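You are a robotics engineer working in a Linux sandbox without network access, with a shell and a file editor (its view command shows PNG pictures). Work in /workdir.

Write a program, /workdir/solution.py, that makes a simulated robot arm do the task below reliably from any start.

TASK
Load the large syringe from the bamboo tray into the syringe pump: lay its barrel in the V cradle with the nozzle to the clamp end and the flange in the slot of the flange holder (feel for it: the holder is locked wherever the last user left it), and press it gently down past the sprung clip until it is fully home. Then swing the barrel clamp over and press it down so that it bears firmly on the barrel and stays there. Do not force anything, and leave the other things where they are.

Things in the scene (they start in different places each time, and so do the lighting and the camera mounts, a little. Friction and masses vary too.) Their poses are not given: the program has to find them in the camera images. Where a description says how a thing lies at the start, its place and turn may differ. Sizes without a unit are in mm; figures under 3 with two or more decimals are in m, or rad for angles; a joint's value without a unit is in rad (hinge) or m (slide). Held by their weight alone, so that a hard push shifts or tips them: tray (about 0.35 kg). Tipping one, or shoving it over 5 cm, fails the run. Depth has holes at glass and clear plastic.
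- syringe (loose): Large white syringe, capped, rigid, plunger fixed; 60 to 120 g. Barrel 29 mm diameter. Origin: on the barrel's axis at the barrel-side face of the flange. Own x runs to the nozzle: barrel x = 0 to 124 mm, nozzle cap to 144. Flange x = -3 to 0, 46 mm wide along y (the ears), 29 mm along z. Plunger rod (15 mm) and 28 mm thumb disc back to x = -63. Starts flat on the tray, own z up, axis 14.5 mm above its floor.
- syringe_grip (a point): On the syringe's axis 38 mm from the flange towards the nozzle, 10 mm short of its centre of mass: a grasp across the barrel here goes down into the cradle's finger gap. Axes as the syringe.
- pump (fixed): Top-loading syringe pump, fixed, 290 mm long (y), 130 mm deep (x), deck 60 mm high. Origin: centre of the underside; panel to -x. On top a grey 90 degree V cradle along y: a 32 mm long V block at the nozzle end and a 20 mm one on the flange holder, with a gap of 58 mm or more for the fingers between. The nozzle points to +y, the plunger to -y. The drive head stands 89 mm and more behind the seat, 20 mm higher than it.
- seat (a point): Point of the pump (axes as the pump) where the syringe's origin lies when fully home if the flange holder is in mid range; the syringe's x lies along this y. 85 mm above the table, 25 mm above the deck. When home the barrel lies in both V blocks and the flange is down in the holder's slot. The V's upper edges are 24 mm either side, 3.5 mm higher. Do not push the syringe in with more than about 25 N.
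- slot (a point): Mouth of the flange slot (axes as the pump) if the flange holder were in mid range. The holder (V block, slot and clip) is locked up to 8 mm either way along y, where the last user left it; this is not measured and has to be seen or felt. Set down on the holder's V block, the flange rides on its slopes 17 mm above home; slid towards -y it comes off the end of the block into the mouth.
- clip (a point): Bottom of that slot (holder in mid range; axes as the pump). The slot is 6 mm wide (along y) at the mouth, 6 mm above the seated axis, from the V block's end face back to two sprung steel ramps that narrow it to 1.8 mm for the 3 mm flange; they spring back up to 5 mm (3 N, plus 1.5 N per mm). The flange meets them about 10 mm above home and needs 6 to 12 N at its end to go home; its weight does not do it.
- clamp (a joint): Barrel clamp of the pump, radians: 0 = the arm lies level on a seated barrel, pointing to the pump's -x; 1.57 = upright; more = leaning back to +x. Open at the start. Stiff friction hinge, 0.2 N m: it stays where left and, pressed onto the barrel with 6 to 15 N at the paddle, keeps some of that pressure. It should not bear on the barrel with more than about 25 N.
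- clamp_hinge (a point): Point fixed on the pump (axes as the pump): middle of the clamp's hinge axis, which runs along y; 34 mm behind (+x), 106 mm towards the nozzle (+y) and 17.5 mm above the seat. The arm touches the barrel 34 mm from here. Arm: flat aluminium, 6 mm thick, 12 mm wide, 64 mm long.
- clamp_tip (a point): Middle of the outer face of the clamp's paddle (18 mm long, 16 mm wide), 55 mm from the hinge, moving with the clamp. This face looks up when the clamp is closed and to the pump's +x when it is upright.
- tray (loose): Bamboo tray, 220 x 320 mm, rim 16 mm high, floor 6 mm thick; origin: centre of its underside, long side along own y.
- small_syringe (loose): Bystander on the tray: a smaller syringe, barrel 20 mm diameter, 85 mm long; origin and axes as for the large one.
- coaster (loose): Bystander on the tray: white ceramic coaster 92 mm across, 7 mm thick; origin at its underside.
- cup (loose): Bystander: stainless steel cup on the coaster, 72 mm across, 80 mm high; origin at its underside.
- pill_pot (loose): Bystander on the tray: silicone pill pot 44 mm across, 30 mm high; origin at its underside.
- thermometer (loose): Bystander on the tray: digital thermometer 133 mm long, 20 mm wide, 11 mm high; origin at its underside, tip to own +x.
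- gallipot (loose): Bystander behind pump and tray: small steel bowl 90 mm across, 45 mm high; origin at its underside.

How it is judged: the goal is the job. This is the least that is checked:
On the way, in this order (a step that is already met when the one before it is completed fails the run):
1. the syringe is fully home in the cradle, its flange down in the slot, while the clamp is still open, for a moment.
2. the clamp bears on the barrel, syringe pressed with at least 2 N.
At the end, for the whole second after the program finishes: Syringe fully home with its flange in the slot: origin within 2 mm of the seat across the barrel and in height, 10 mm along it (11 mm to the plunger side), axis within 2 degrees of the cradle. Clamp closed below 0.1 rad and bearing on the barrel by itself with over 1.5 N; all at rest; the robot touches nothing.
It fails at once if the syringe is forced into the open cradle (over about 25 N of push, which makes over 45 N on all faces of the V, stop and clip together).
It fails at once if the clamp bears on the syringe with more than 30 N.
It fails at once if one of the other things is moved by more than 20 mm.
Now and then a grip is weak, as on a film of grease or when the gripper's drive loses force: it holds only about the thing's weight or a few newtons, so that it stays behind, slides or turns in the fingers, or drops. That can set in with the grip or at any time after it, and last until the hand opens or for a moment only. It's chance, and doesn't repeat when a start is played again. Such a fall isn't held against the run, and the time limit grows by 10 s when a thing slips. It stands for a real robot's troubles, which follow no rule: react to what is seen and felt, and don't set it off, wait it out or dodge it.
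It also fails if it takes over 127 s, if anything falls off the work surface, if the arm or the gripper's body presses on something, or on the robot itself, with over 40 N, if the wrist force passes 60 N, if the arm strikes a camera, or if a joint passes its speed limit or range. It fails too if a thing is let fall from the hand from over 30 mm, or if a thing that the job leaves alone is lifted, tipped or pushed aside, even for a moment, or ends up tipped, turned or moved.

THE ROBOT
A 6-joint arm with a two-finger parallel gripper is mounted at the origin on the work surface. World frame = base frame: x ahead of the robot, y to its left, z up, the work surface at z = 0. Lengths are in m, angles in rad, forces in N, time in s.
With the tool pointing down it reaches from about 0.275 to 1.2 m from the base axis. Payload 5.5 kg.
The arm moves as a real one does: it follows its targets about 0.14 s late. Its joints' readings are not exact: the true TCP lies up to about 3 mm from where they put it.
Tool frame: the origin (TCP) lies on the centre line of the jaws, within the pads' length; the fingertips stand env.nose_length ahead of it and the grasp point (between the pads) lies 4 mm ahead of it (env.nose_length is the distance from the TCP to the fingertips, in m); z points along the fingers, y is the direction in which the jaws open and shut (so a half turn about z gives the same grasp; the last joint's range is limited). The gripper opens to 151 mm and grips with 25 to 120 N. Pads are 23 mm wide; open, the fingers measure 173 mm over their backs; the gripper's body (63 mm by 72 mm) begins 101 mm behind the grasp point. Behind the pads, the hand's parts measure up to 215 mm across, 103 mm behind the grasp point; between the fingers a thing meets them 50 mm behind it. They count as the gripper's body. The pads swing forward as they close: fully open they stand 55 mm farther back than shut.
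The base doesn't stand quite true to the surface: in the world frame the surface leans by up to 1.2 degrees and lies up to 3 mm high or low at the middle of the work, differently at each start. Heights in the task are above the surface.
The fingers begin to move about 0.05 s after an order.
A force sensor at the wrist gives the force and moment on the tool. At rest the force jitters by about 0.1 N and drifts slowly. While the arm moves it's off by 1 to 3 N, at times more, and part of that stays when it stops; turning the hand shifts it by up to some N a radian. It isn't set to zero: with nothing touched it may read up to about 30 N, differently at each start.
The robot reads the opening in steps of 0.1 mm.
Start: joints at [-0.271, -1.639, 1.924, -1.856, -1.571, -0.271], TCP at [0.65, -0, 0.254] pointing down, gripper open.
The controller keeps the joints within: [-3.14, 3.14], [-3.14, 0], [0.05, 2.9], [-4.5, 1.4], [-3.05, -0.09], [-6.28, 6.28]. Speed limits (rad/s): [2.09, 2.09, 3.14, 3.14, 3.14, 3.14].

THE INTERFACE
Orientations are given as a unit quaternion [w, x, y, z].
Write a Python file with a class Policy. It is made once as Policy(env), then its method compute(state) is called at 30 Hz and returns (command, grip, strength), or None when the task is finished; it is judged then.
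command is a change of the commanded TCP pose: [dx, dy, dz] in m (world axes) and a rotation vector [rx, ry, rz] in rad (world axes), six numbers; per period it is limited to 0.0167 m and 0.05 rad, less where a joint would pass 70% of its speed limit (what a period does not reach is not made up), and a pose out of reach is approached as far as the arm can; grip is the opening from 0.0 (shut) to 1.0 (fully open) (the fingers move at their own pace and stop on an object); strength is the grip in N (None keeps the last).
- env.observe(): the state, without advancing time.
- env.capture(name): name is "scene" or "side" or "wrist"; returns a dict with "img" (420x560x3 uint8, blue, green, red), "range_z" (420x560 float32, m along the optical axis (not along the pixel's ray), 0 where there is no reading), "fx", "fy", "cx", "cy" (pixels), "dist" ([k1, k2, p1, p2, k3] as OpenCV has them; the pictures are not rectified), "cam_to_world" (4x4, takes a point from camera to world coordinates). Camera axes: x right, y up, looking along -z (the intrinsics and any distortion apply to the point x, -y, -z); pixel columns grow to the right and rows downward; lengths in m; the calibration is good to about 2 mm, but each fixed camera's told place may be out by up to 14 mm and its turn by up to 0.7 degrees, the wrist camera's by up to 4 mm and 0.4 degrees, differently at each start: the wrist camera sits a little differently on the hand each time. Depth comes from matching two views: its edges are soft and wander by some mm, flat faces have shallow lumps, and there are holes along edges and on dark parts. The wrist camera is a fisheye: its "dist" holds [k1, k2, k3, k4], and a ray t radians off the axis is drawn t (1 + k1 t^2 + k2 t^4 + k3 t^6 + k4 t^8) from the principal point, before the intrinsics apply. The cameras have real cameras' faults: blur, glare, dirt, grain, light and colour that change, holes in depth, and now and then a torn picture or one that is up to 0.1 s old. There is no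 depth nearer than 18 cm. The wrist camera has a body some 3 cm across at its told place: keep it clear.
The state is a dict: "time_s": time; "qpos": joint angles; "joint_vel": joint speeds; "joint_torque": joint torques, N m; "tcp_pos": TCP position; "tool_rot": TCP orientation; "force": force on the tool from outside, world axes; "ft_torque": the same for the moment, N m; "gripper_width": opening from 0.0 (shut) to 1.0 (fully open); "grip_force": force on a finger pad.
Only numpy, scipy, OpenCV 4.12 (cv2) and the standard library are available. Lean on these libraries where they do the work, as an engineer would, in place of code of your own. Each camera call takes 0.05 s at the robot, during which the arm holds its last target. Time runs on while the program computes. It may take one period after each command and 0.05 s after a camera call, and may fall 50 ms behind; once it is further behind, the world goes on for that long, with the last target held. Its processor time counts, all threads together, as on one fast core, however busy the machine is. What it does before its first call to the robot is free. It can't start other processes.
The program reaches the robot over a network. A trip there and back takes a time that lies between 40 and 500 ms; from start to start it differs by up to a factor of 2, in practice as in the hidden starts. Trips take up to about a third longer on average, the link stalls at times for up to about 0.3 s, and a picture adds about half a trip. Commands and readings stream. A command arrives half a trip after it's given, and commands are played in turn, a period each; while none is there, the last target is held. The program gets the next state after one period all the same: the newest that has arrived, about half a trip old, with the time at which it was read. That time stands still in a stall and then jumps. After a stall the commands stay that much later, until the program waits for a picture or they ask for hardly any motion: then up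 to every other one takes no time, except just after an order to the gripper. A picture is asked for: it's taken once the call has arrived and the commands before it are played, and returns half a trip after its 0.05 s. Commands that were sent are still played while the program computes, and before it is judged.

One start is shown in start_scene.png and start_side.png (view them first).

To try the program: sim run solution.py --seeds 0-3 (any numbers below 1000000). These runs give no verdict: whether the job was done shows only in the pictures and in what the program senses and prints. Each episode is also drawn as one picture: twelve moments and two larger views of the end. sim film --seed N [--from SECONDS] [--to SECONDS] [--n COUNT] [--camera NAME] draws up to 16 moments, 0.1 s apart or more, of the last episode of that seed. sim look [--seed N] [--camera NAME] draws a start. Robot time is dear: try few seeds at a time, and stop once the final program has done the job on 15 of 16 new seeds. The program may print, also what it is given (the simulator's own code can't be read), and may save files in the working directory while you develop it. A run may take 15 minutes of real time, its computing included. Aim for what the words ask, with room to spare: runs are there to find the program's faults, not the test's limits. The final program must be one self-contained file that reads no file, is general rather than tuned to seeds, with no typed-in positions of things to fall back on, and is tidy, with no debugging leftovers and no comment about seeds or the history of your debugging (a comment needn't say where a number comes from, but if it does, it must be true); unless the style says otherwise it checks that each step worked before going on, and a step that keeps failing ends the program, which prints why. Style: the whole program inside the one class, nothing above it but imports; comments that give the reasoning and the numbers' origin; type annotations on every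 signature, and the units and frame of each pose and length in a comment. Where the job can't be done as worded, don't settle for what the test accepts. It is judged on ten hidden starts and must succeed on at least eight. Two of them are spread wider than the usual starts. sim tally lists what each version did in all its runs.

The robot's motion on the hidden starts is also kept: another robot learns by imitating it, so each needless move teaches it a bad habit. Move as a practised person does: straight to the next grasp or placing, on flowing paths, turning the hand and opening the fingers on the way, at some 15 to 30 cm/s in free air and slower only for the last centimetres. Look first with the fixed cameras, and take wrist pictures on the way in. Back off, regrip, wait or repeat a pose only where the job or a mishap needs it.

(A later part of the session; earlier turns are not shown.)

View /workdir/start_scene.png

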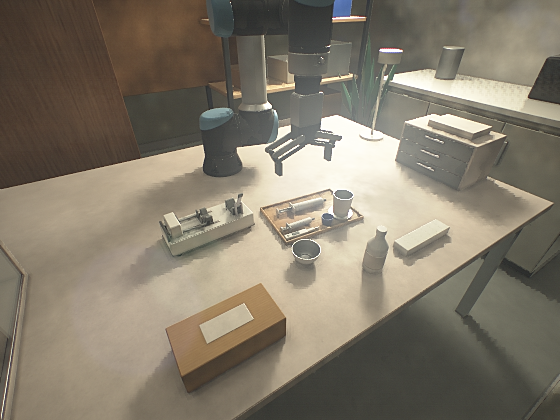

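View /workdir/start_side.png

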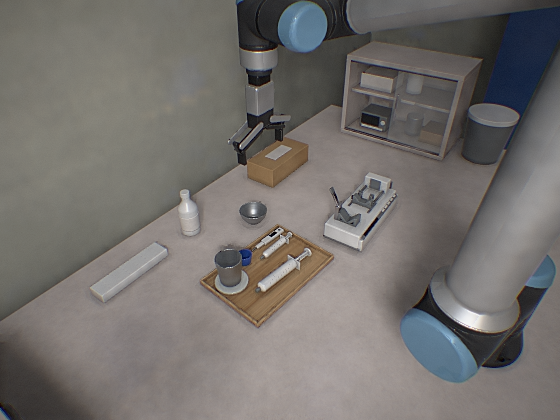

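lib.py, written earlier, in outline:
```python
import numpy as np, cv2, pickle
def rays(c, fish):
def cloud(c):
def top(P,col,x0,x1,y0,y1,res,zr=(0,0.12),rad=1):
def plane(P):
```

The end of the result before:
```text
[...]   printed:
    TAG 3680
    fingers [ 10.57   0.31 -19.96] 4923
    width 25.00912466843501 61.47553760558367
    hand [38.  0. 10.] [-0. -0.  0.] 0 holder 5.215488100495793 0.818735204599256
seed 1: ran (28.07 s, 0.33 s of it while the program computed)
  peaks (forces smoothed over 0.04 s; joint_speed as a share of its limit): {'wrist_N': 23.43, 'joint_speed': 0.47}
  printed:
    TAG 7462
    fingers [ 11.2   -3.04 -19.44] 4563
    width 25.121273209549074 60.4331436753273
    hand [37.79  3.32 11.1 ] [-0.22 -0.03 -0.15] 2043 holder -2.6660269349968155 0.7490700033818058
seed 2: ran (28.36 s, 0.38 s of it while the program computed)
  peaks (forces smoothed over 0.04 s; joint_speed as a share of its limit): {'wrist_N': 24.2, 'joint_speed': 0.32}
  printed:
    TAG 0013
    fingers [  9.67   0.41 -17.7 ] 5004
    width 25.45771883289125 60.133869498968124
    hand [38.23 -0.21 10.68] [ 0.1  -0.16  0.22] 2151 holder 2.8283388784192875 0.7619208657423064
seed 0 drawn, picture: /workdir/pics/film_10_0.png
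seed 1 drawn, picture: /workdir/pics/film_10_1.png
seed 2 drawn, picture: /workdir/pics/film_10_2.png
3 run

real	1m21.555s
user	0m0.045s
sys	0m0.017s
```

```bash
cd /workdir; cat > tr.py <<'E'
from lib import *
import sys
np.set_printoptions(precision=1,suppress=True,linewidth=200,floatmode='fixed',sign=' ')
log,pics=pickle.load(open(f'data/r_{sys.argv[1]}.pkl','rb'))
t0,t1,step=float(sys.argv[2]),float(sys.argv[3]),int(sys.argv[4]);z=None
for l in log[::step]:
    st=l['st']
    if not t0<=st['time_s']<=t1: continue
    if z is None: z=st['force'];zt=st['ft_torque']
    H=l['home'][:3,:3] if l['home'] is not None else np.eye(3);o=l['ref'][:3,3] if l['ref'] is not None else 0
    print('%.2f'%st['time_s'],(l['goal'][:3,3]-o)@H,(st['tcp_pos']*1000-o)@H,'F',(st['force']-z)@H,'M',100*(st['ft_torque']-zt)@H,'w%.1f g%.0f'%(st['gripper_width']*151,st['grip_force']),l['ph'][5:])
E
cat > pv.py <<'E'
from lib import *
import sys
r=[]
for tag in sys.argv[1:]:
  log,pics=pickle.load(open(f'data/r_{tag}.pkl','rb'));q=[]
  for n,c,st in pics:
    if n!='wrist': continue
    P,m=cloud(c)
    z=cv2.applyColorMap(np.clip((P[...,2])/0.22*255,0,255).astype(np.uint8),cv2.COLORMAP_TURBO);z[~m]=0
    q.append(np.vstack([c['img'][:300,80:480],z[:300,80:480]]))
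  r.append(np.hstack(q))
W=max(a.shape[1] for a in r)
cv2.imwrite('a.png',np.vstack([np.pad(a,((0,0),(0,W-a.shape[1]),(0,0))) for a in r]))
E
python3 pv.py 3680 7462 0013; python3 tr.py 7462 11.5 25 5;python3 tr.py 0013 11.5 25 5; python3 tr.py 3680 4 9 4
```

View /workdir/a.png

```text
11.50 [-0.0 -1.5 22.6] [-0.0 -1.5 23.8] F [ 0.0  0.0  0.0] M [ 0.0  0.0  0.0] w25.0 g61 
11.67 [ 0.0 -1.5 22.2] [-0.0 -1.5 23.4] F [-0.1 -0.2 -0.1] M [ 0.3  0.6 -0.2] w25.0 g61 
11.83 [-0.0 -1.5 21.8] [-0.0 -1.5 22.9] F [-0.1 -0.1  0.1] M [ 0.1  0.1 -0.5] w25.0 g61 
12.00 [ 0.0 -1.5 21.3] [-0.0 -1.5 22.5] F [ 0.1 -0.4 -0.1] M [ 0.3  0.2 -0.7] w25.0 g61 
12.17 [-0.0 -1.5 20.9] [-0.0 -1.5 22.1] F [-0.1 -0.1 -0.0] M [ 0.3 -0.1 -0.2] w25.0 g61 
12.33 [ 0.0 -1.5 20.5] [-0.0 -1.5 21.7] F [-0.0 -0.3  0.2] M [ 0.4  0.1  0.2] w25.0 g61 
12.49 [-0.0 -1.5 20.1] [-0.0 -1.5 21.3] F [-0.1 -0.0  0.5] M [-0.0  0.5 -0.8] w25.0 g61 
12.67 [ 0.0 -1.5 19.7] [-0.0 -1.5 20.9] F [-0.1  0.1  0.5] M [-0.7  0.5 -0.8] w25.0 g61 
12.83 [-0.0 -1.5 19.3] [-0.0 -1.5 20.5] F [-0.2  0.1  0.3] M [-0.5  0.5 -0.6] w25.0 g61 
13.00 [-0.0 -1.5 18.8] [-0.0 -1.5 20.0] F [-0.1 -0.1  0.4] M [ 0.2  0.2 -0.6] w25.0 g61 
13.17 [ 0.0 -1.5 18.4] [-0.0 -1.5 19.6] F [-0.1  0.3  0.5] M [ 0.1  0.4 -0.8] w25.0 g61 
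13.33 [-0.0 -1.5 18.0] [-0.0 -1.5 19.2] F [-0.1  0.2  0.4] M [ 0.3  0.0 -0.2] w25.0 g61 
13.49 [ 0.0 -1.5 17.6] [-0.0 -1.5 18.8] F [-0.0  0.2  0.3] M [-0.3  0.3 -0.3] w25.0 g61 
13.67 [-0.0 -1.5 17.2] [-0.0 -1.5 18.4] F [ 0.2  0.1  0.4] M [-0.3  0.4 -0.0] w25.0 g61 
13.83 [ 0.0 -1.5 16.8] [-0.0 -1.5 18.0] F [ 0.2  0.0  0.2] M [-0.0  0.2 -0.2] w25.0 g61 
14.00 [-0.0 -1.5 16.3] [-0.0 -1.5 17.5] F [ 0.1  0.2  0.3] M [ 0.1  0.1 -0.3] w25.0 g61 
14.17 [ 0.0 -1.5 15.9] [-0.0 -1.5 17.1] F [ 0.1  0.1  0.4] M [-0.6 -0.1 -0.4] w25.0 g61 
14.33 [-0.0 -1.5 15.5] [-0.0 -1.5 16.7] F [-0.1  0.0  0.2] M [ 0.3  0.4 -0.6] w25.0 g61 
14.50 [ 0.0 -1.5 15.1] [-0.0 -1.5 16.3] F [-0.2  0.5 -0.1] M [ 0.4 -0.0 -0.5] w25.0 g61 
14.66 [-0.0 -1.5 14.7] [-0.0 -1.5 15.9] F [-0.1  0.3  0.0] M [ 0.4  0.0 -0.4] w25.0 g61 
14.83 [ 0.0 -1.5 14.3] [-0.0 -1.5 15.5] F [ 0.0  0.3  0.2] M [ 0.3  0.2 -0.3] w25.0 g61 
15.00 [-0.0 -1.5 13.8] [-0.0 -1.5 15.0] F [ 0.0  0.2  0.2] M [ 3.4 -0.2 -0.3] w25.0 g61 
15.17 [ 0.0 -1.4 13.4] [-0.0 -1.4 14.6] F [-0.3  0.8  0.6] M [ 24.6   0.4   0.6] w25.0 g61 
15.32 [ 0.0 -1.3 13.0] [-0.0 -1.4 14.2] F [-0.1  1.5  1.0] M [ 53.7   1.5   1.3] w25.0 g61 
15.50 [ 0.0 -1.1 12.6] [-0.0 -1.3 13.8] F [-0.1  2.1  1.4] M [ 80.7   1.6   1.7] w25.0 g61 
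15.67 [-0.0 -1.0 12.2] [-0.0 -1.1 13.3] F [-0.3  2.8  1.7] M [ 104.0    1.1    1.9] w25.0 g61 
15.83 [-0.0 -0.9 11.8] [-0.0 -1.0 12.9] F [-0.3  3.2  2.0] M [ 113.7    1.4    1.8] w25.0 g61 
15.99 [ 0.0 -0.8 11.3] [-0.0 -0.9 12.5] F [-0.4  3.1  2.1] M [ 115.4    3.0    1.9] w25.0 g61 
16.17 [ 0.0 -0.7 10.9] [-0.0 -0.8 12.1] F [-0.3  3.3  2.2] M [ 117.7    2.1    1.4] w25.0 g61 
16.33 [ 0.0 -0.6 10.5] [-0.0 -0.7 11.7] F [-0.3  3.3  2.3] M [ 119.7    2.6    1.6] w25.0 g61 
16.50 [-0.0 -0.5 10.1] [-0.0 -0.6 11.2] F [-0.4  3.2  2.3] M [ 121.7    2.3    2.0] w25.0 g61 
16.67 [-0.0 -0.4  9.7] [-0.0 -0.5 10.8] F [-0.5  3.1  2.3] M [ 113.7    4.1    1.9] w25.0 g61 
16.83 [ 0.0 -0.3  9.3] [ 0.0 -0.4 10.5] F [-0.5  2.8  2.4] M [ 98.4   5.0   2.7] w25.0 g61 
17.00 [ 0.0 -0.2  8.8] [ 0.0 -0.4 10.1] F [-0.5  2.5  3.1] M [ 83.1   5.8   3.7] w25.0 g61 
17.17 [ 0.0 -0.1  8.4] [ 0.1 -0.3  9.7] F [-0.6  1.9  3.2] M [ 66.9   5.3   4.9] w25.0 g61 
17.32 [-0.0 -0.0  8.0] [ 0.1 -0.3  9.4] F [-0.5  1.8  3.3] M [ 52.5   4.8   5.8] w25.0 g61 
17.51 [ 0.0 -0.0  7.6] [ 0.1 -0.3  9.0] F [-0.3  1.4  3.4] M [ 35.5   3.7   7.4] w25.0 g61 
17.68 [-0.0  0.0  7.2] [ 0.1 -0.2  8.6] F [-0.5  0.5  3.2] M [ 3.8  1.2  8.8] w25.0 g61 
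17.83 [ 0.0  0.0  6.8] [ 0.1 -0.2  8.2] F [-0.4  0.6  3.5] M [-7.5  4.6  9.0] w25.0 g61 
18.00 [-0.0  0.0  6.3] [ 0.2 -0.2  7.8] F [-0.4  1.2  4.9] M [ 16.9  10.7   7.0] w25.0 g61 
18.17 [ 0.0 -0.0  5.9] [ 0.1 -0.2  7.4] F [-0.1 -0.5  2.5] M [-34.7  -3.2   9.4] w25.0 g61 
18.33 [-0.0  0.0  5.5] [ 0.1 -0.2  7.0] F [-0.1 -0.8  2.3] M [-38.5  -0.1  10.2] w25.0 g61 
18.50 [-0.0  0.0  5.1] [ 0.1 -0.2  6.5] F [-0.3 -0.7  2.5] M [-41.7   0.1   9.6] w25.0 g61 
18.67 [ 0.0 -0.0  4.7] [ 0.1 -0.2  6.1] F [-0.2 -1.0  2.1] M [-45.1   0.2  12.1] w25.0 g61 
18.83 [-0.0 -0.0  4.3] [ 0.1 -0.2  5.7] F [-0.4 -0.8  2.2] M [-48.1   0.1  12.3] w25.0 g61 
19.00 [ 0.0  0.0  3.8] [ 0.1 -0.2  5.3] F [-0.1 -1.2  2.0] M [-50.0   0.3  12.7] w25.0 g61 
19.17 [-0.0  0.0  3.4] [ 0.1 -0.2  4.9] F [-0.3 -1.4  2.1] M [-52.2  -0.0  13.2] w25.0 g61 
19.33 [ 0.0 -0.0  3.0] [ 0.1 -0.2  4.5] F [-0.1 -1.4  2.1] M [-53.8  -0.9  13.7] w25.0 g61 
19.50 [ 0.0 -0.0  2.8] [ 0.1 -0.2  4.0] F [-0.1 -1.3  2.1] M [-56.2  -0.4  13.1] w25.0 g61 
19.67 [ 0.0  0.0  2.6] [ 0.1 -0.3  3.6] F [-0.2 -1.4  1.9] M [-57.7  -0.5  13.3] w25.0 g61 
19.83 [ 0.0 -0.0  2.5] [ 0.1 -0.3  3.2] F [-0.1 -1.5  1.7] M [-59.8  -1.1  14.0] w25.0 g61 
20.00 [ 0.0 -0.0  2.3] [ 0.1 -0.3  3.0] F [-0.1 -1.4  1.8] M [-60.2  -1.4  13.9] w25.0 g61 
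20.17 [ 0.0  0.0  2.1] [ 0.1 -0.3  2.8] F [-0.2 -1.4  1.7] M [-60.3  -0.7  14.2] w25.0 g61 
20.33 [ 0.0 -0.0  2.0] [ 0.1 -0.3  2.7] F [-0.2 -1.5  1.7] M [-59.9  -1.4  14.1] w25.0 g61 
20.50 [ 0.0 -0.0  1.8] [ 0.1 -0.3  2.5] F [-0.1 -1.5  1.7] M [-61.0  -1.5  14.1] w25.0 g61 
20.67 [ 0.0  0.0  1.6] [ 0.1 -0.3  2.3] F [-0.0 -1.5  1.7] M [-59.2  -1.6  13.8] w25.0 g61 
20.82 [ 0.0  0.0  1.5] [ 0.1 -0.3  2.2] F [-0.1 -1.5  2.0] M [-61.0  -1.8  13.8] w25.0 g61 
21.00 [ 0.0 -0.0  1.3] [ 0.1 -0.3  2.0] F [-0.1 -1.6  2.0] M [-61.4  -2.5  14.3] w25.0 g61 
21.17 [ 0.0 -0.0  1.1] [ 0.1 -0.3  1.8] F [-0.1 -1.6  2.0] M [-61.5  -1.8  14.1] w25.0 g61 
21.33 [ 0.0  0.0  1.0] [ 0.1 -0.3  1.7] F [-0.1 -1.5  2.0] M [-60.1  -1.1  14.3] w25.0 g61 
21.50 [ 0.0 -0.0  0.8] [ 0.1 -0.3  1.5] F [-0.3 -1.6  2.2] M [-60.5  -2.5  14.0] w25.0 g61 
21.67 [ 0.0 -0.0  0.6] [ 0.1 -0.3  1.3] F [-0.2 -1.6  2.2] M [-60.6  -2.7  14.0] w25.0 g61 
21.83 [ 0.0  0.0  0.5] [ 0.1 -0.3  1.2] F [-0.1 -1.4  2.6] M [-59.4  -0.5  14.9] w25.0 g61 
22.00 [ 0.0 -0.0  0.3] [ 0.1 -0.3  1.0] F [-0.4 -1.4  3.0] M [-52.4  12.7  14.6] w25.0 g61 
22.18 [ 0.0 -0.0  0.1] [ 0.1 -0.3  0.9] F [-1.7  0.0  6.2] M [  2.1  60.6  14.1] w25.0 g62 
22.33 [ 0.0  0.0 -0.0] [ 0.1 -0.3  0.9] F [-3.0  1.3  9.4] M [  53.2  108.4   15.1] w25.0 g62 
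22.50 [ 0.0  0.0 -0.2] [ 0.1 -0.4  0.8] F [-4.5  2.5 12.1] M [  95.5  159.6   14.1] w25.0 g62 
22.67 [-0.0 -0.0 -0.3] [ 0.1 -0.4  0.7] F [-5.7  3.6 14.9] M [ 143.2  212.6   13.2] w25.0 g63 _hold
22.83 [-0.0 -0.0 -0.3] [ 0.1 -0.4  0.6] F [-7.2  4.4 17.5] M [ 178.7  268.5   12.2] w25.0 g63 _hold
23.00 [-0.0 -0.0 -0.3] [ 0.1 -0.4  0.5] F [-8.9  5.5 20.2] M [ 217.8  327.7   11.7] w25.0 g63 _hold
23.17 [-0.0 -0.0 -0.3] [ 0.0 -0.4  0.4] F [-9.6  5.8 21.3] M [ 231.9  362.3   11.0] w25.0 g63 _hold
23.33 [-0.0 -0.0 -0.3] [ 0.0 -0.4  0.4] F [-9.8  6.1 21.6] M [ 236.5  366.4   10.6] w25.0 g63 _hold
23.50 [-0.0 -0.0 -0.3] [ 0.0 -0.4  0.4] F [-10.0   6.2  21.5] M [ 236.9  366.6   10.9] w25.0 g63 _hold
23.67 [-0.0 -0.0 -0.3] [ 0.0 -0.4  0.4] F [-9.8  6.0 21.4] M [ 236.4  367.1   10.7] w25.0 g63 _hold
23.83 [-0.0 -0.0 -0.3] [ 0.0 -0.4  0.4] F [-9.8  5.8 21.6] M [ 236.5  367.1   10.5] w25.0 g63 _hold
24.00 [-0.0 -0.0 -0.3] [ 0.0 -0.0 -0.3] F [-0.0  0.5  1.0] M [ 0.9  0.1 -0.5] w47.3 g0 _hold
24.17 [-0.0 -0.0  4.9] [-0.0 -0.0 -0.3] F [-0.1  0.3  0.6] M [ 0.5 -0.4 -0.3] w50.0 g0 _travel
24.33 [-0.0 -0.0 21.7] [ 0.0 -0.0 -0.3] F [-0.1  0.3  0.8] M [ 0.9  0.6 -0.9] w50.0 g0 _travel
24.50 [-0.0 -0.0 41.9] [-0.0  0.1 -0.2] F [ 0.2  0.2  0.3] M [ 1.3 -0.4 -0.8] w50.0 g0 _travel
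24.67 [-0.0 -0.0 56.9] [-0.1  0.2  6.1] F [ 0.0  0.5 -0.1] M [ 1.0 -0.5  0.3] w50.0 g0 _travel
24.83 [  0.9   0.9  60.7] [-0.0  0.0 22.1] F [ 0.0  0.3  0.1] M [ 0.8 -0.6 -0.4] w50.0 g0 _travel
25.00 [  9.7   9.7  67.6] [ 0.1 -0.1 41.4] F [ 0.4 -0.3  0.9] M [ 1.3 -0.4 -0.3] w50.0 g0 _travel
11.55 [-0.0 -1.5 23.2] [-0.1 -1.5 24.1] F [ 0.0  0.0  0.0] M [ 0.0  0.0  0.0] w25.2 g61 
11.71 [-0.0 -1.5 22.8] [-0.1 -1.5 23.7] F [ 0.1 -0.1 -0.1] M [-0.0 -0.3 -0.6] w25.2 g61 
11.88 [ 0.0 -1.5 22.3] [-0.1 -1.5 23.3] F [ 0.2  0.0 -0.0] M [-0.3 -0.3 -0.8] w25.2 g61 
12.05 [-0.0 -1.5 21.9] [-0.1 -1.5 22.9] F [ 0.3 -0.1  0.0] M [ 0.5  0.1 -1.2] w25.2 g61 
12.21 [ 0.0 -1.5 21.5] [-0.1 -1.5 22.5] F [ 0.3 -0.0 -0.3] M [-0.2 -1.1 -0.8] w25.2 g61 
12.38 [-0.0 -1.5 21.1] [-0.1 -1.5 22.1] F [ 0.1 -0.1 -0.1] M [-0.4 -0.6 -1.3] w25.2 g61 
12.54 [ 0.0 -1.5 20.7] [-0.1 -1.5 21.7] F [ 0.1  0.0 -0.0] M [-0.1 -0.3 -1.0] w25.2 g61 
12.71 [-0.0 -1.5 20.3] [-0.1 -1.5 21.2] F [ 0.2 -0.2  0.0] M [ 0.0 -0.2 -0.4] w25.2 g61 
12.88 [ 0.0 -1.5 19.8] [-0.1 -1.5 20.8] F [ 0.0 -0.0 -0.1] M [-0.5 -0.4 -1.0] w25.2 g61 
13.04 [-0.0 -1.5 19.4] [-0.1 -1.5 20.4] F [ 0.1 -0.0 -0.1] M [-0.5 -0.0 -0.9] w25.2 g61 
13.20 [ 0.0 -1.5 19.0] [-0.1 -1.5 20.0] F [-0.0  0.0 -0.2] M [ 0.0 -0.4 -0.9] w25.2 g61 
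13.38 [-0.0 -1.5 18.6] [-0.1 -1.5 19.6] F [-0.1 -0.2 -0.1] M [-0.1 -0.6 -0.6] w25.2 g61 
13.55 [ 0.0 -1.5 18.2] [-0.1 -1.5 19.1] F [-0.1 -0.1 -0.2] M [-0.4 -0.4 -0.7] w25.2 g61 
13.71 [-0.0 -1.5 17.8] [-0.1 -1.5 18.7] F [-0.2 -0.0 -0.1] M [ 0.2 -0.4 -0.3] w25.2 g61 
13.88 [ 0.0 -1.5 17.3] [-0.1 -1.5 18.3] F [ 0.0  0.0 -0.2] M [-0.4 -0.4 -1.3] w25.2 g61 
14.04 [-0.0 -1.5 16.9] [-0.1 -1.5 17.9] F [ 0.1  0.1 -0.3] M [ 0.1 -0.5 -0.5] w25.2 g61 
14.22 [ 0.0 -1.5 16.5] [-0.1 -1.5 17.5] F [ 0.1  0.2 -0.3] M [-0.4 -0.4 -1.3] w25.2 g61 
14.38 [-0.0 -1.5 16.1] [-0.1 -1.5 17.1] F [ 0.1  0.1 -0.2] M [ 0.1 -1.4 -0.0] w25.2 g61 
14.55 [ 0.0 -1.5 15.7] [-0.1 -1.5 16.7] F [-0.1  0.6 -0.1] M [15.0 -0.1 -1.0] w25.2 g61 
14.72 [-0.0 -1.5 15.3] [-0.0 -1.4 16.3] F [ 0.3  1.3  0.3] M [36.8 -0.8 -2.0] w25.2 g61 
14.88 [ 0.0 -1.5 14.8] [ 0.0 -1.4 15.9] F [-0.0  1.8  0.8] M [60.6  1.4 -2.3] w25.2 g61 
15.04 [-0.0 -1.5 14.4] [ 0.1 -1.3 15.6] F [-0.1  2.5  1.5] M [85.9  2.5 -2.0] w25.2 g61 
15.21 [ 0.0 -1.5 14.0] [ 0.1 -1.3 15.2] F [-0.1  3.4  1.9] M [111.3   6.0  -1.1] w25.2 g61 
15.38 [ 0.0 -1.4 13.6] [ 0.1 -1.2 14.8] F [-0.3  3.5  1.9] M [116.9   2.9  -1.5] w25.2 g61 
15.54 [ 0.0 -1.3 13.2] [ 0.2 -1.2 14.4] F [-0.3  3.6  2.2] M [122.4   2.5  -2.0] w25.2 g61 
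15.71 [ 0.0 -1.2 12.8] [ 0.2 -1.1 14.0] F [-0.0  3.7  2.3] M [126.9   1.7  -0.8] w25.2 g61 
15.88 [-0.0 -1.1 12.3] [ 0.2 -1.0 13.6] F [-0.5  3.8  2.3] M [128.6   1.9  -1.0] w25.2 g61 
16.04 [-0.0 -1.0 11.9] [ 0.2 -0.9 13.2] F [-0.3  3.7  2.5] M [130.1   1.4  -1.3] w25.2 g61 
16.22 [-0.0 -0.9 11.5] [ 0.2 -0.8 12.8] F [-0.2  3.8  2.6] M [132.5   0.5  -2.5] w25.2 g61 
16.38 [-0.0 -0.8 11.1] [ 0.2 -0.7 12.4] F [ 0.0  3.8  2.1] M [134.6   0.5  -2.1] w25.2 g61 
16.54 [-0.0 -0.7 10.7] [ 0.2 -0.6 12.0] F [-0.1  3.7  2.5] M [135.0   1.3  -0.9] w25.2 g61 
16.72 [-0.0 -0.6 10.3] [ 0.2 -0.5 11.5] F [ 0.1  3.9  2.4] M [138.3   0.0  -2.5] w25.2 g61 
16.88 [-0.0 -0.5  9.8] [ 0.2 -0.4 11.1] F [-0.2  3.8  2.5] M [139.8   1.4  -1.6] w25.2 g61 
17.04 [-0.0 -0.4  9.4] [ 0.2 -0.3 10.7] F [ 0.0  3.8  2.3] M [142.0   1.0  -1.9] w25.2 g61 
17.22 [-0.0 -0.3  9.0] [ 0.2 -0.2 10.3] F [-0.2  4.0  2.4] M [143.1   1.4  -0.2] w25.2 g61 
17.38 [-0.0 -0.1  8.6] [ 0.2 -0.1  9.9] F [-0.3  3.6  2.6] M [123.4   2.6  -0.4] w25.2 g61 
17.55 [ 0.0 -0.0  8.2] [ 0.2 -0.0  9.5] F [-0.2  2.8  2.9] M [ 93.0   2.9   1.6] w25.2 g61 
17.71 [-0.0  0.0  7.8] [ 0.2  0.0  9.1] F [ 0.1  1.7  3.2] M [ 63.9   5.0   3.7] w25.2 g61 
17.88 [ 0.0  0.0  7.3] [ 0.3  0.1  8.7] F [-0.2  1.3  3.9] M [ 35.4   8.9   4.5] w25.2 g61 
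18.04 [-0.0  0.0  6.9] [ 0.3  0.1  8.2] F [ 0.4  0.1  1.9] M [  6.5 -21.8  10.0] w25.2 g61 
18.21 [ 0.0  0.0  6.5] [ 0.2  0.1  7.8] F [ 0.6  0.6  2.4] M [ 13.5 -19.5  10.7] w25.2 g61 
18.38 [-0.0  0.0  6.1] [ 0.2  0.1  7.3] F [ 0.7  0.6  2.5] M [ 13.3 -15.8  11.2] w25.2 g61 
18.54 [ 0.0  0.0  5.7] [ 0.2  0.1  6.9] F [ 0.3  0.7  2.3] M [ 12.7 -15.3  12.3] w25.2 g61 
18.71 [-0.0  0.0  5.3] [ 0.2  0.1  6.5] F [ 0.4  0.9  2.4] M [ 11.3 -13.7  12.7] w25.2 g61 
18.88 [ 0.0  0.0  4.8] [ 0.2  0.1  6.1] F [ 0.3  0.8  2.2] M [ 10.8 -13.8  12.5] w25.2 g61 
18.97 [-0.0  0.0  4.4] [ 0.2  0.1  5.8] F [ 0.3  1.0  2.2] M [ 10.1 -14.0  12.3] w25.2 g61 
19.21 [ 0.0  0.0  4.0] [ 0.2  0.1  5.2] F [ 0.1  1.0  2.2] M [  9.4 -14.4  13.3] w25.2 g61 
19.38 [-0.0 -0.0  3.6] [ 0.2  0.1  5.1] F [ 0.2  0.9  2.2] M [ 8.4 -8.5 13.1] w25.2 g61 
19.55 [ 0.0  0.0  3.2] [ 0.2  0.1  4.7] F [ 0.2  0.7  2.1] M [  8.1 -12.6  13.2] w25.2 g61 
19.72 [ 0.0  0.0  2.9] [ 0.2  0.1  4.3] F [ 0.4  0.5  2.2] M [  8.2 -12.8  13.5] w25.2 g61 
19.88 [ 0.0  0.0  2.7] [ 0.2  0.1  3.9] F [ 0.2  0.8  2.1] M [  7.8 -12.3  13.6] w25.2 g61 
20.04 [ 0.0  0.0  2.5] [ 0.2  0.1  3.5] F [ 0.2  0.7  2.0] M [  7.5 -11.9  13.8] w25.2 g61 
20.21 [ 0.0 -0.0  2.4] [ 0.2  0.1  3.1] F [ 0.0  0.6  1.9] M [  6.4 -11.2  13.3] w25.2 g61 
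20.38 [ 0.0  0.0  2.2] [ 0.2  0.1  2.8] F [-0.0  0.5  1.8] M [  6.6 -11.6  13.5] w25.2 g61 
20.54 [ 0.0  0.0  2.0] [ 0.2  0.1  2.6] F [ 0.4  0.6  1.7] M [  7.2 -10.8  13.8] w25.2 g61 
20.71 [ 0.0  0.0  1.9] [ 0.2  0.1  2.4] F [ 0.3  0.6  1.8] M [  6.7 -10.4  14.2] w25.2 g61 
20.88 [ 0.0  0.0  1.7] [ 0.1  0.1  2.2] F [ 0.1  0.5  1.8] M [  6.2 -10.4  13.5] w25.2 g61 
21.04 [ 0.0 -0.0  1.5] [ 0.1  0.1  2.1] F [ 0.1  0.7  1.9] M [  6.3 -10.6  14.1] w25.2 g61 
21.21 [ 0.0  0.0  1.4] [ 0.1  0.1  1.9] F [ 0.1  0.5  1.9] M [  6.0 -11.0  14.5] w25.2 g61 
21.38 [ 0.0  0.0  1.2] [ 0.1  0.1  1.7] F [ 0.2  0.7  1.7] M [  5.7 -10.5  13.7] w25.2 g61 
21.54 [ 0.0  0.0  1.0] [ 0.1  0.1  1.6] F [ 0.3  0.8  1.8] M [  6.1 -10.1  13.4] w25.2 g61 
21.71 [ 0.0  0.0  0.9] [ 0.1  0.1  1.4] F [ 0.3  0.7  1.9] M [ 5.9 -9.9 14.2] w25.2 g61 
21.88 [ 0.0 -0.0  0.7] [ 0.1  0.1  1.2] F [ 0.4  0.4  2.0] M [ 5.5 -9.7 13.5] w25.2 g61 
22.04 [ 0.0  0.0  0.5] [ 0.1  0.1  1.1] F [ 0.2  0.4  1.6] M [ 5.8 -9.9 14.1] w25.2 g61 
22.22 [ 0.0  0.0  0.4] [ 0.1  0.1  0.9] F [ 0.4  0.6  1.8] M [ 5.3 -9.2 13.6] w25.2 g61 
22.38 [ 0.0  0.0  0.2] [ 0.1  0.1  0.7] F [ 0.6  0.5  2.1] M [ 5.4 -9.3 14.0] w25.2 g61 
22.54 [ 0.0  0.0  0.0] [ 0.1  0.1  0.6] F [ 0.0 -0.1  2.4] M [  0.5   0.7  14.9] w25.2 g61 
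22.72 [ 0.0  0.0 -0.1] [ 0.2  0.1  0.5] F [-1.3 -0.3  5.0] M [-22.7  56.7  15.3] w25.2 g61 
22.88 [ 0.0  0.0 -0.3] [ 0.2  0.1  0.4] F [-3.1 -1.4  8.5] M [-56.2 125.7  15.8] w25.2 g62 
23.04 [ 0.0  0.0 -0.5] [ 0.2  0.1  0.3] F [-5.2 -2.2 12.3] M [-90.3 198.0  17.1] w25.2 g62 
23.21 [-0.0  0.0 -0.5] [ 0.2  0.1  0.3] F [-7.1 -3.1 15.9] M [-125.2  271.8   18.2] w25.2 g63 _hold
23.38 [-0.0  0.0 -0.5] [ 0.3  0.1  0.2] F [-9.2 -4.2 20.0] M [-163.5  353.5   18.3] w25.2 g63 _hold
23.55 [-0.0  0.0 -0.5] [ 0.3  0.1  0.2] F [-10.4  -4.7  21.9] M [-182.3  393.5   19.2] w25.2 g64 _hold
23.72 [-0.0  0.0 -0.5] [ 0.3  0.1  0.2] F [-10.5  -4.8  22.2] M [-184.1  396.9   19.4] w25.2 g64 _hold
23.88 [-0.0  0.0 -0.5] [ 0.3  0.1  0.2] F [-10.5  -4.9  22.2] M [-183.5  397.6   19.7] w25.2 g64 _hold
24.04 [-0.0  0.0 -0.5] [ 0.3  0.1  0.2] F [-10.6  -4.8  22.1] M [-184.1  397.3   19.0] w25.2 g64 _hold
24.21 [-0.0  0.0 -0.5] [ 0.3  0.1  0.2] F [-10.6  -4.7  22.1] M [-184.5  397.5   19.8] w25.2 g64 _hold
24.38 [-0.0  0.0 -0.5] [ 0.0  0.0 -0.5] F [-0.0 -0.1  0.8] M [ 0.7 -0.3 -1.0] w48.7 g0 _hold
24.55 [-0.0  0.0  0.9] [ 0.0 -0.0 -0.5] F [-0.0 -0.0  0.7] M [ 0.8 -0.3 -0.4] w50.0 g0 _travel
24.71 [  0.0   0.0  14.0] [ 0.0 -0.0 -0.5] F [-0.4 -0.2  0.9] M [ 0.9 -0.5 -0.5] w50.0 g0 _travel
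24.87 [-0.0  0.0 33.9] [-0.0 -0.0 -0.5] F [-0.1 -0.3  0.4] M [ 0.7 -0.8 -1.2] w50.0 g0 _travel
4.03 [ 490.1 -210.8  106.5] [ 486.0 -205.3  145.5] F [ 0.0  0.0  0.0] M [ 0.0  0.0  0.0] w52.0 g0 _travel
4.17 [ 491.8 -213.0   84.3] [ 486.2 -205.4  144.9] F [-0.1 -0.1  0.5] M [ 2.8  1.3 -0.6] w52.0 g0 _travel
4.30 [ 492.9 -214.4   62.9] [ 487.0 -206.5  138.9] F [ 0.4 -0.0  0.6] M [ 3.2  1.7  0.0] w52.0 g0 _travel
4.44 [ 493.4 -214.9   45.5] [ 488.6 -208.6  125.1] F [ 0.6 -0.4  0.2] M [-1.6 -3.6 -0.2] w52.0 g0 _travel
4.58 [ 493.5 -215.0   35.2] [ 490.2 -210.8  107.0] F [ 0.3  0.0 -0.2] M [-0.9 -0.7 -0.0] w52.0 g0 _travel
4.70 [ 493.5 -215.0   33.8] [ 491.8 -212.8   87.2] F [ 0.1 -0.7  0.2] M [-3.0 -1.8 -0.4] w52.0 g0 _hold
4.84 [ 493.5 -215.0   33.8] [ 492.9 -214.3   64.8] F [ 0.3 -0.4 -0.4] M [-4.6 -1.4 -0.0] w52.0 g0 _hold
4.97 [ 493.5 -215.0   33.8] [ 493.3 -214.8   48.5] F [ 0.4 -0.3 -0.6] M [-4.9 -0.5 -0.9] w52.0 g0 _hold
5.11 [ 493.5 -215.0   33.8] [ 493.3 -214.8   37.2] F [-0.2 -0.3 -1.1] M [-3.3 -0.8 -0.5] w52.0 g0 _hold
5.23 [ 493.5 -215.0   33.8] [ 493.4 -214.9   34.3] F [ 0.2 -0.5 -0.2] M [-4.5 -0.9 -0.6] w48.2 g0 _hold
5.37 [ 493.5 -215.0   33.8] [ 493.5 -214.9   33.9] F [-5.4  5.7 26.4] M [ 239.6  204.6    0.9] w27.4 g25 _hold
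5.51 [ 493.5 -215.0   33.8] [ 494.1 -215.4   34.4] F [-1.4  2.4 13.2] M [ 107.6   73.0    0.8] w25.1 g60 _hold
5.63 [ 493.5 -214.9   35.7] [ 494.0 -215.4   34.3] F [ 0.5 -0.5 -0.0] M [-9.8 -9.0 -0.7] w27.0 g30 _travel
5.77 [ 493.5 -214.4   44.0] [ 493.6 -215.0   33.8] F [ 0.5 -0.4  0.2] M [-5.3 -7.3 -1.1] w28.6 g6 _travel
5.90 [ 493.1 -211.9   58.1] [ 493.6 -215.0   33.8] F [ 0.5 -0.4  0.5] M [-5.4 -8.5 -0.3] w28.6 g6 _travel
6.03 [ 492.1 -204.9   76.5] [ 493.6 -215.0   33.8] F [ 0.5 -0.4 -0.8] M [-7.3 -3.5 -0.6] w28.6 g6 _travel
6.17 [ 490.3 -191.3   96.7] [ 493.4 -214.7   36.3] F [ 0.2 -0.3 -0.9] M [-4.7 -2.2 -0.2] w28.6 g5 _travel
6.30 [ 487.4 -170.7  116.1] [ 493.3 -214.2   43.5] F [-0.4 -0.8 -0.6] M [-8.1  7.0 -0.1] w28.6 g3 _travel
6.44 [ 483.7 -144.0  133.3] [ 493.2 -211.8   58.0] F [ 0.3 -0.7 -0.8] M [-13.2  -6.3  -0.4] w9.3 g0 _travel
6.57 [ 479.4 -112.7  147.9] [ 492.3 -205.2   74.4] F [-0.3 -1.6 -0.8] M [-14.1  -1.4  -0.4] w0.0 g0 _travel
6.71 [474.6 -78.0 160.0] [ 490.5 -191.4   95.3] F [ 1.1 -1.0  0.3] M [-15.1  -3.3   0.1] w0.0 g0 _travel
6.84 [469.4 -41.0 169.9] [ 487.8 -171.3  114.6] F [ 0.7 -1.3  0.4] M [-13.1  -1.8   0.5] w-0.0 g0 _travel
6.97 [464.1  -2.6 177.8] [ 484.6 -147.0  130.9] F [ 0.2 -1.1  0.2] M [-10.7  -1.8   0.4] w-0.0 g0 _travel
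7.11 [ 458.7   36.4  184.1] [ 480.2 -114.3  146.7] F [ 0.0 -0.4  0.5] M [-7.6 -1.6 -0.1] w0.0 g0 _travel
7.23 [ 453.3   75.3  188.9] [475.8 -82.2 158.2] F [ 0.3  0.1 -0.2] M [-4.8 -2.0  0.6] w0.0 g0 _travel
7.38 [ 448.0  113.4  192.6] [470.5 -43.3 169.0] F [ 0.8 -0.6  0.1] M [-2.3 -1.0  0.3] w-0.0 g0 _travel
7.51 [ 443.0  150.0  195.3] [465.2  -5.1 177.1] F [-0.1 -0.4 -0.2] M [-0.2 -2.0  1.1] w0.0 g0 _travel
7.64 [ 438.2  184.4  197.2] [ 459.8   33.8  183.5] F [ 0.0 -1.1 -0.3] M [ 1.3 -1.6  0.7] w0.0 g0 _travel
7.78 [ 433.8  216.1  198.5] [ 454.4   72.5  188.4] F [-0.0 -0.4 -0.0] M [ 2.9 -1.3  0.7] w0.0 g0 _travel
7.91 [ 429.9  244.4  199.3] [ 449.1  110.5  192.2] F [-0.0  0.3  0.7] M [ 5.0 -1.0  1.0] w-0.0 g0 _travel
8.03 [ 426.5  268.6  199.7] [ 444.3  144.8  194.9] F [ 0.1 -1.2 -0.4] M [ 6.3 -1.7  0.9] w0.0 g0 _travel
8.18 [ 423.8  288.1  199.9] [ 439.1  181.5  197.0] F [-0.5 -0.2  0.1] M [ 7.9 -0.6  0.5] w0.0 g0 _travel
8.31 [ 421.9  302.3  200.0] [ 434.7  213.3  198.4] F [-0.2 -1.1 -0.0] M [ 9.1  0.1  0.8] w0.0 g0 _travel
8.43 [ 420.7  310.6  200.0] [ 430.9  240.0  199.2] F [-0.5 -1.3 -0.0] M [11.1 -1.5  0.9] w0.0 g0 _travel
8.57 [ 420.5  312.5  200.0] [ 427.3  264.7  199.7] F [ 0.4 -0.9 -0.6] M [12.1 -0.9  1.1] w0.0 g0 _look/_hold
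8.69 [ 420.5  312.5  200.0] [ 424.6  283.7  199.9] F [-0.2 -0.8 -0.2] M [14.9 -0.5  1.0] w-0.0 g0 _look/_hold
8.84 [-0.4  9.7 95.5] [ 4.2 -1.6 96.0] F [-0.1 -0.6 -0.3] M [ 15.7   2.2   0.5] w0.0 g0 _travel
```

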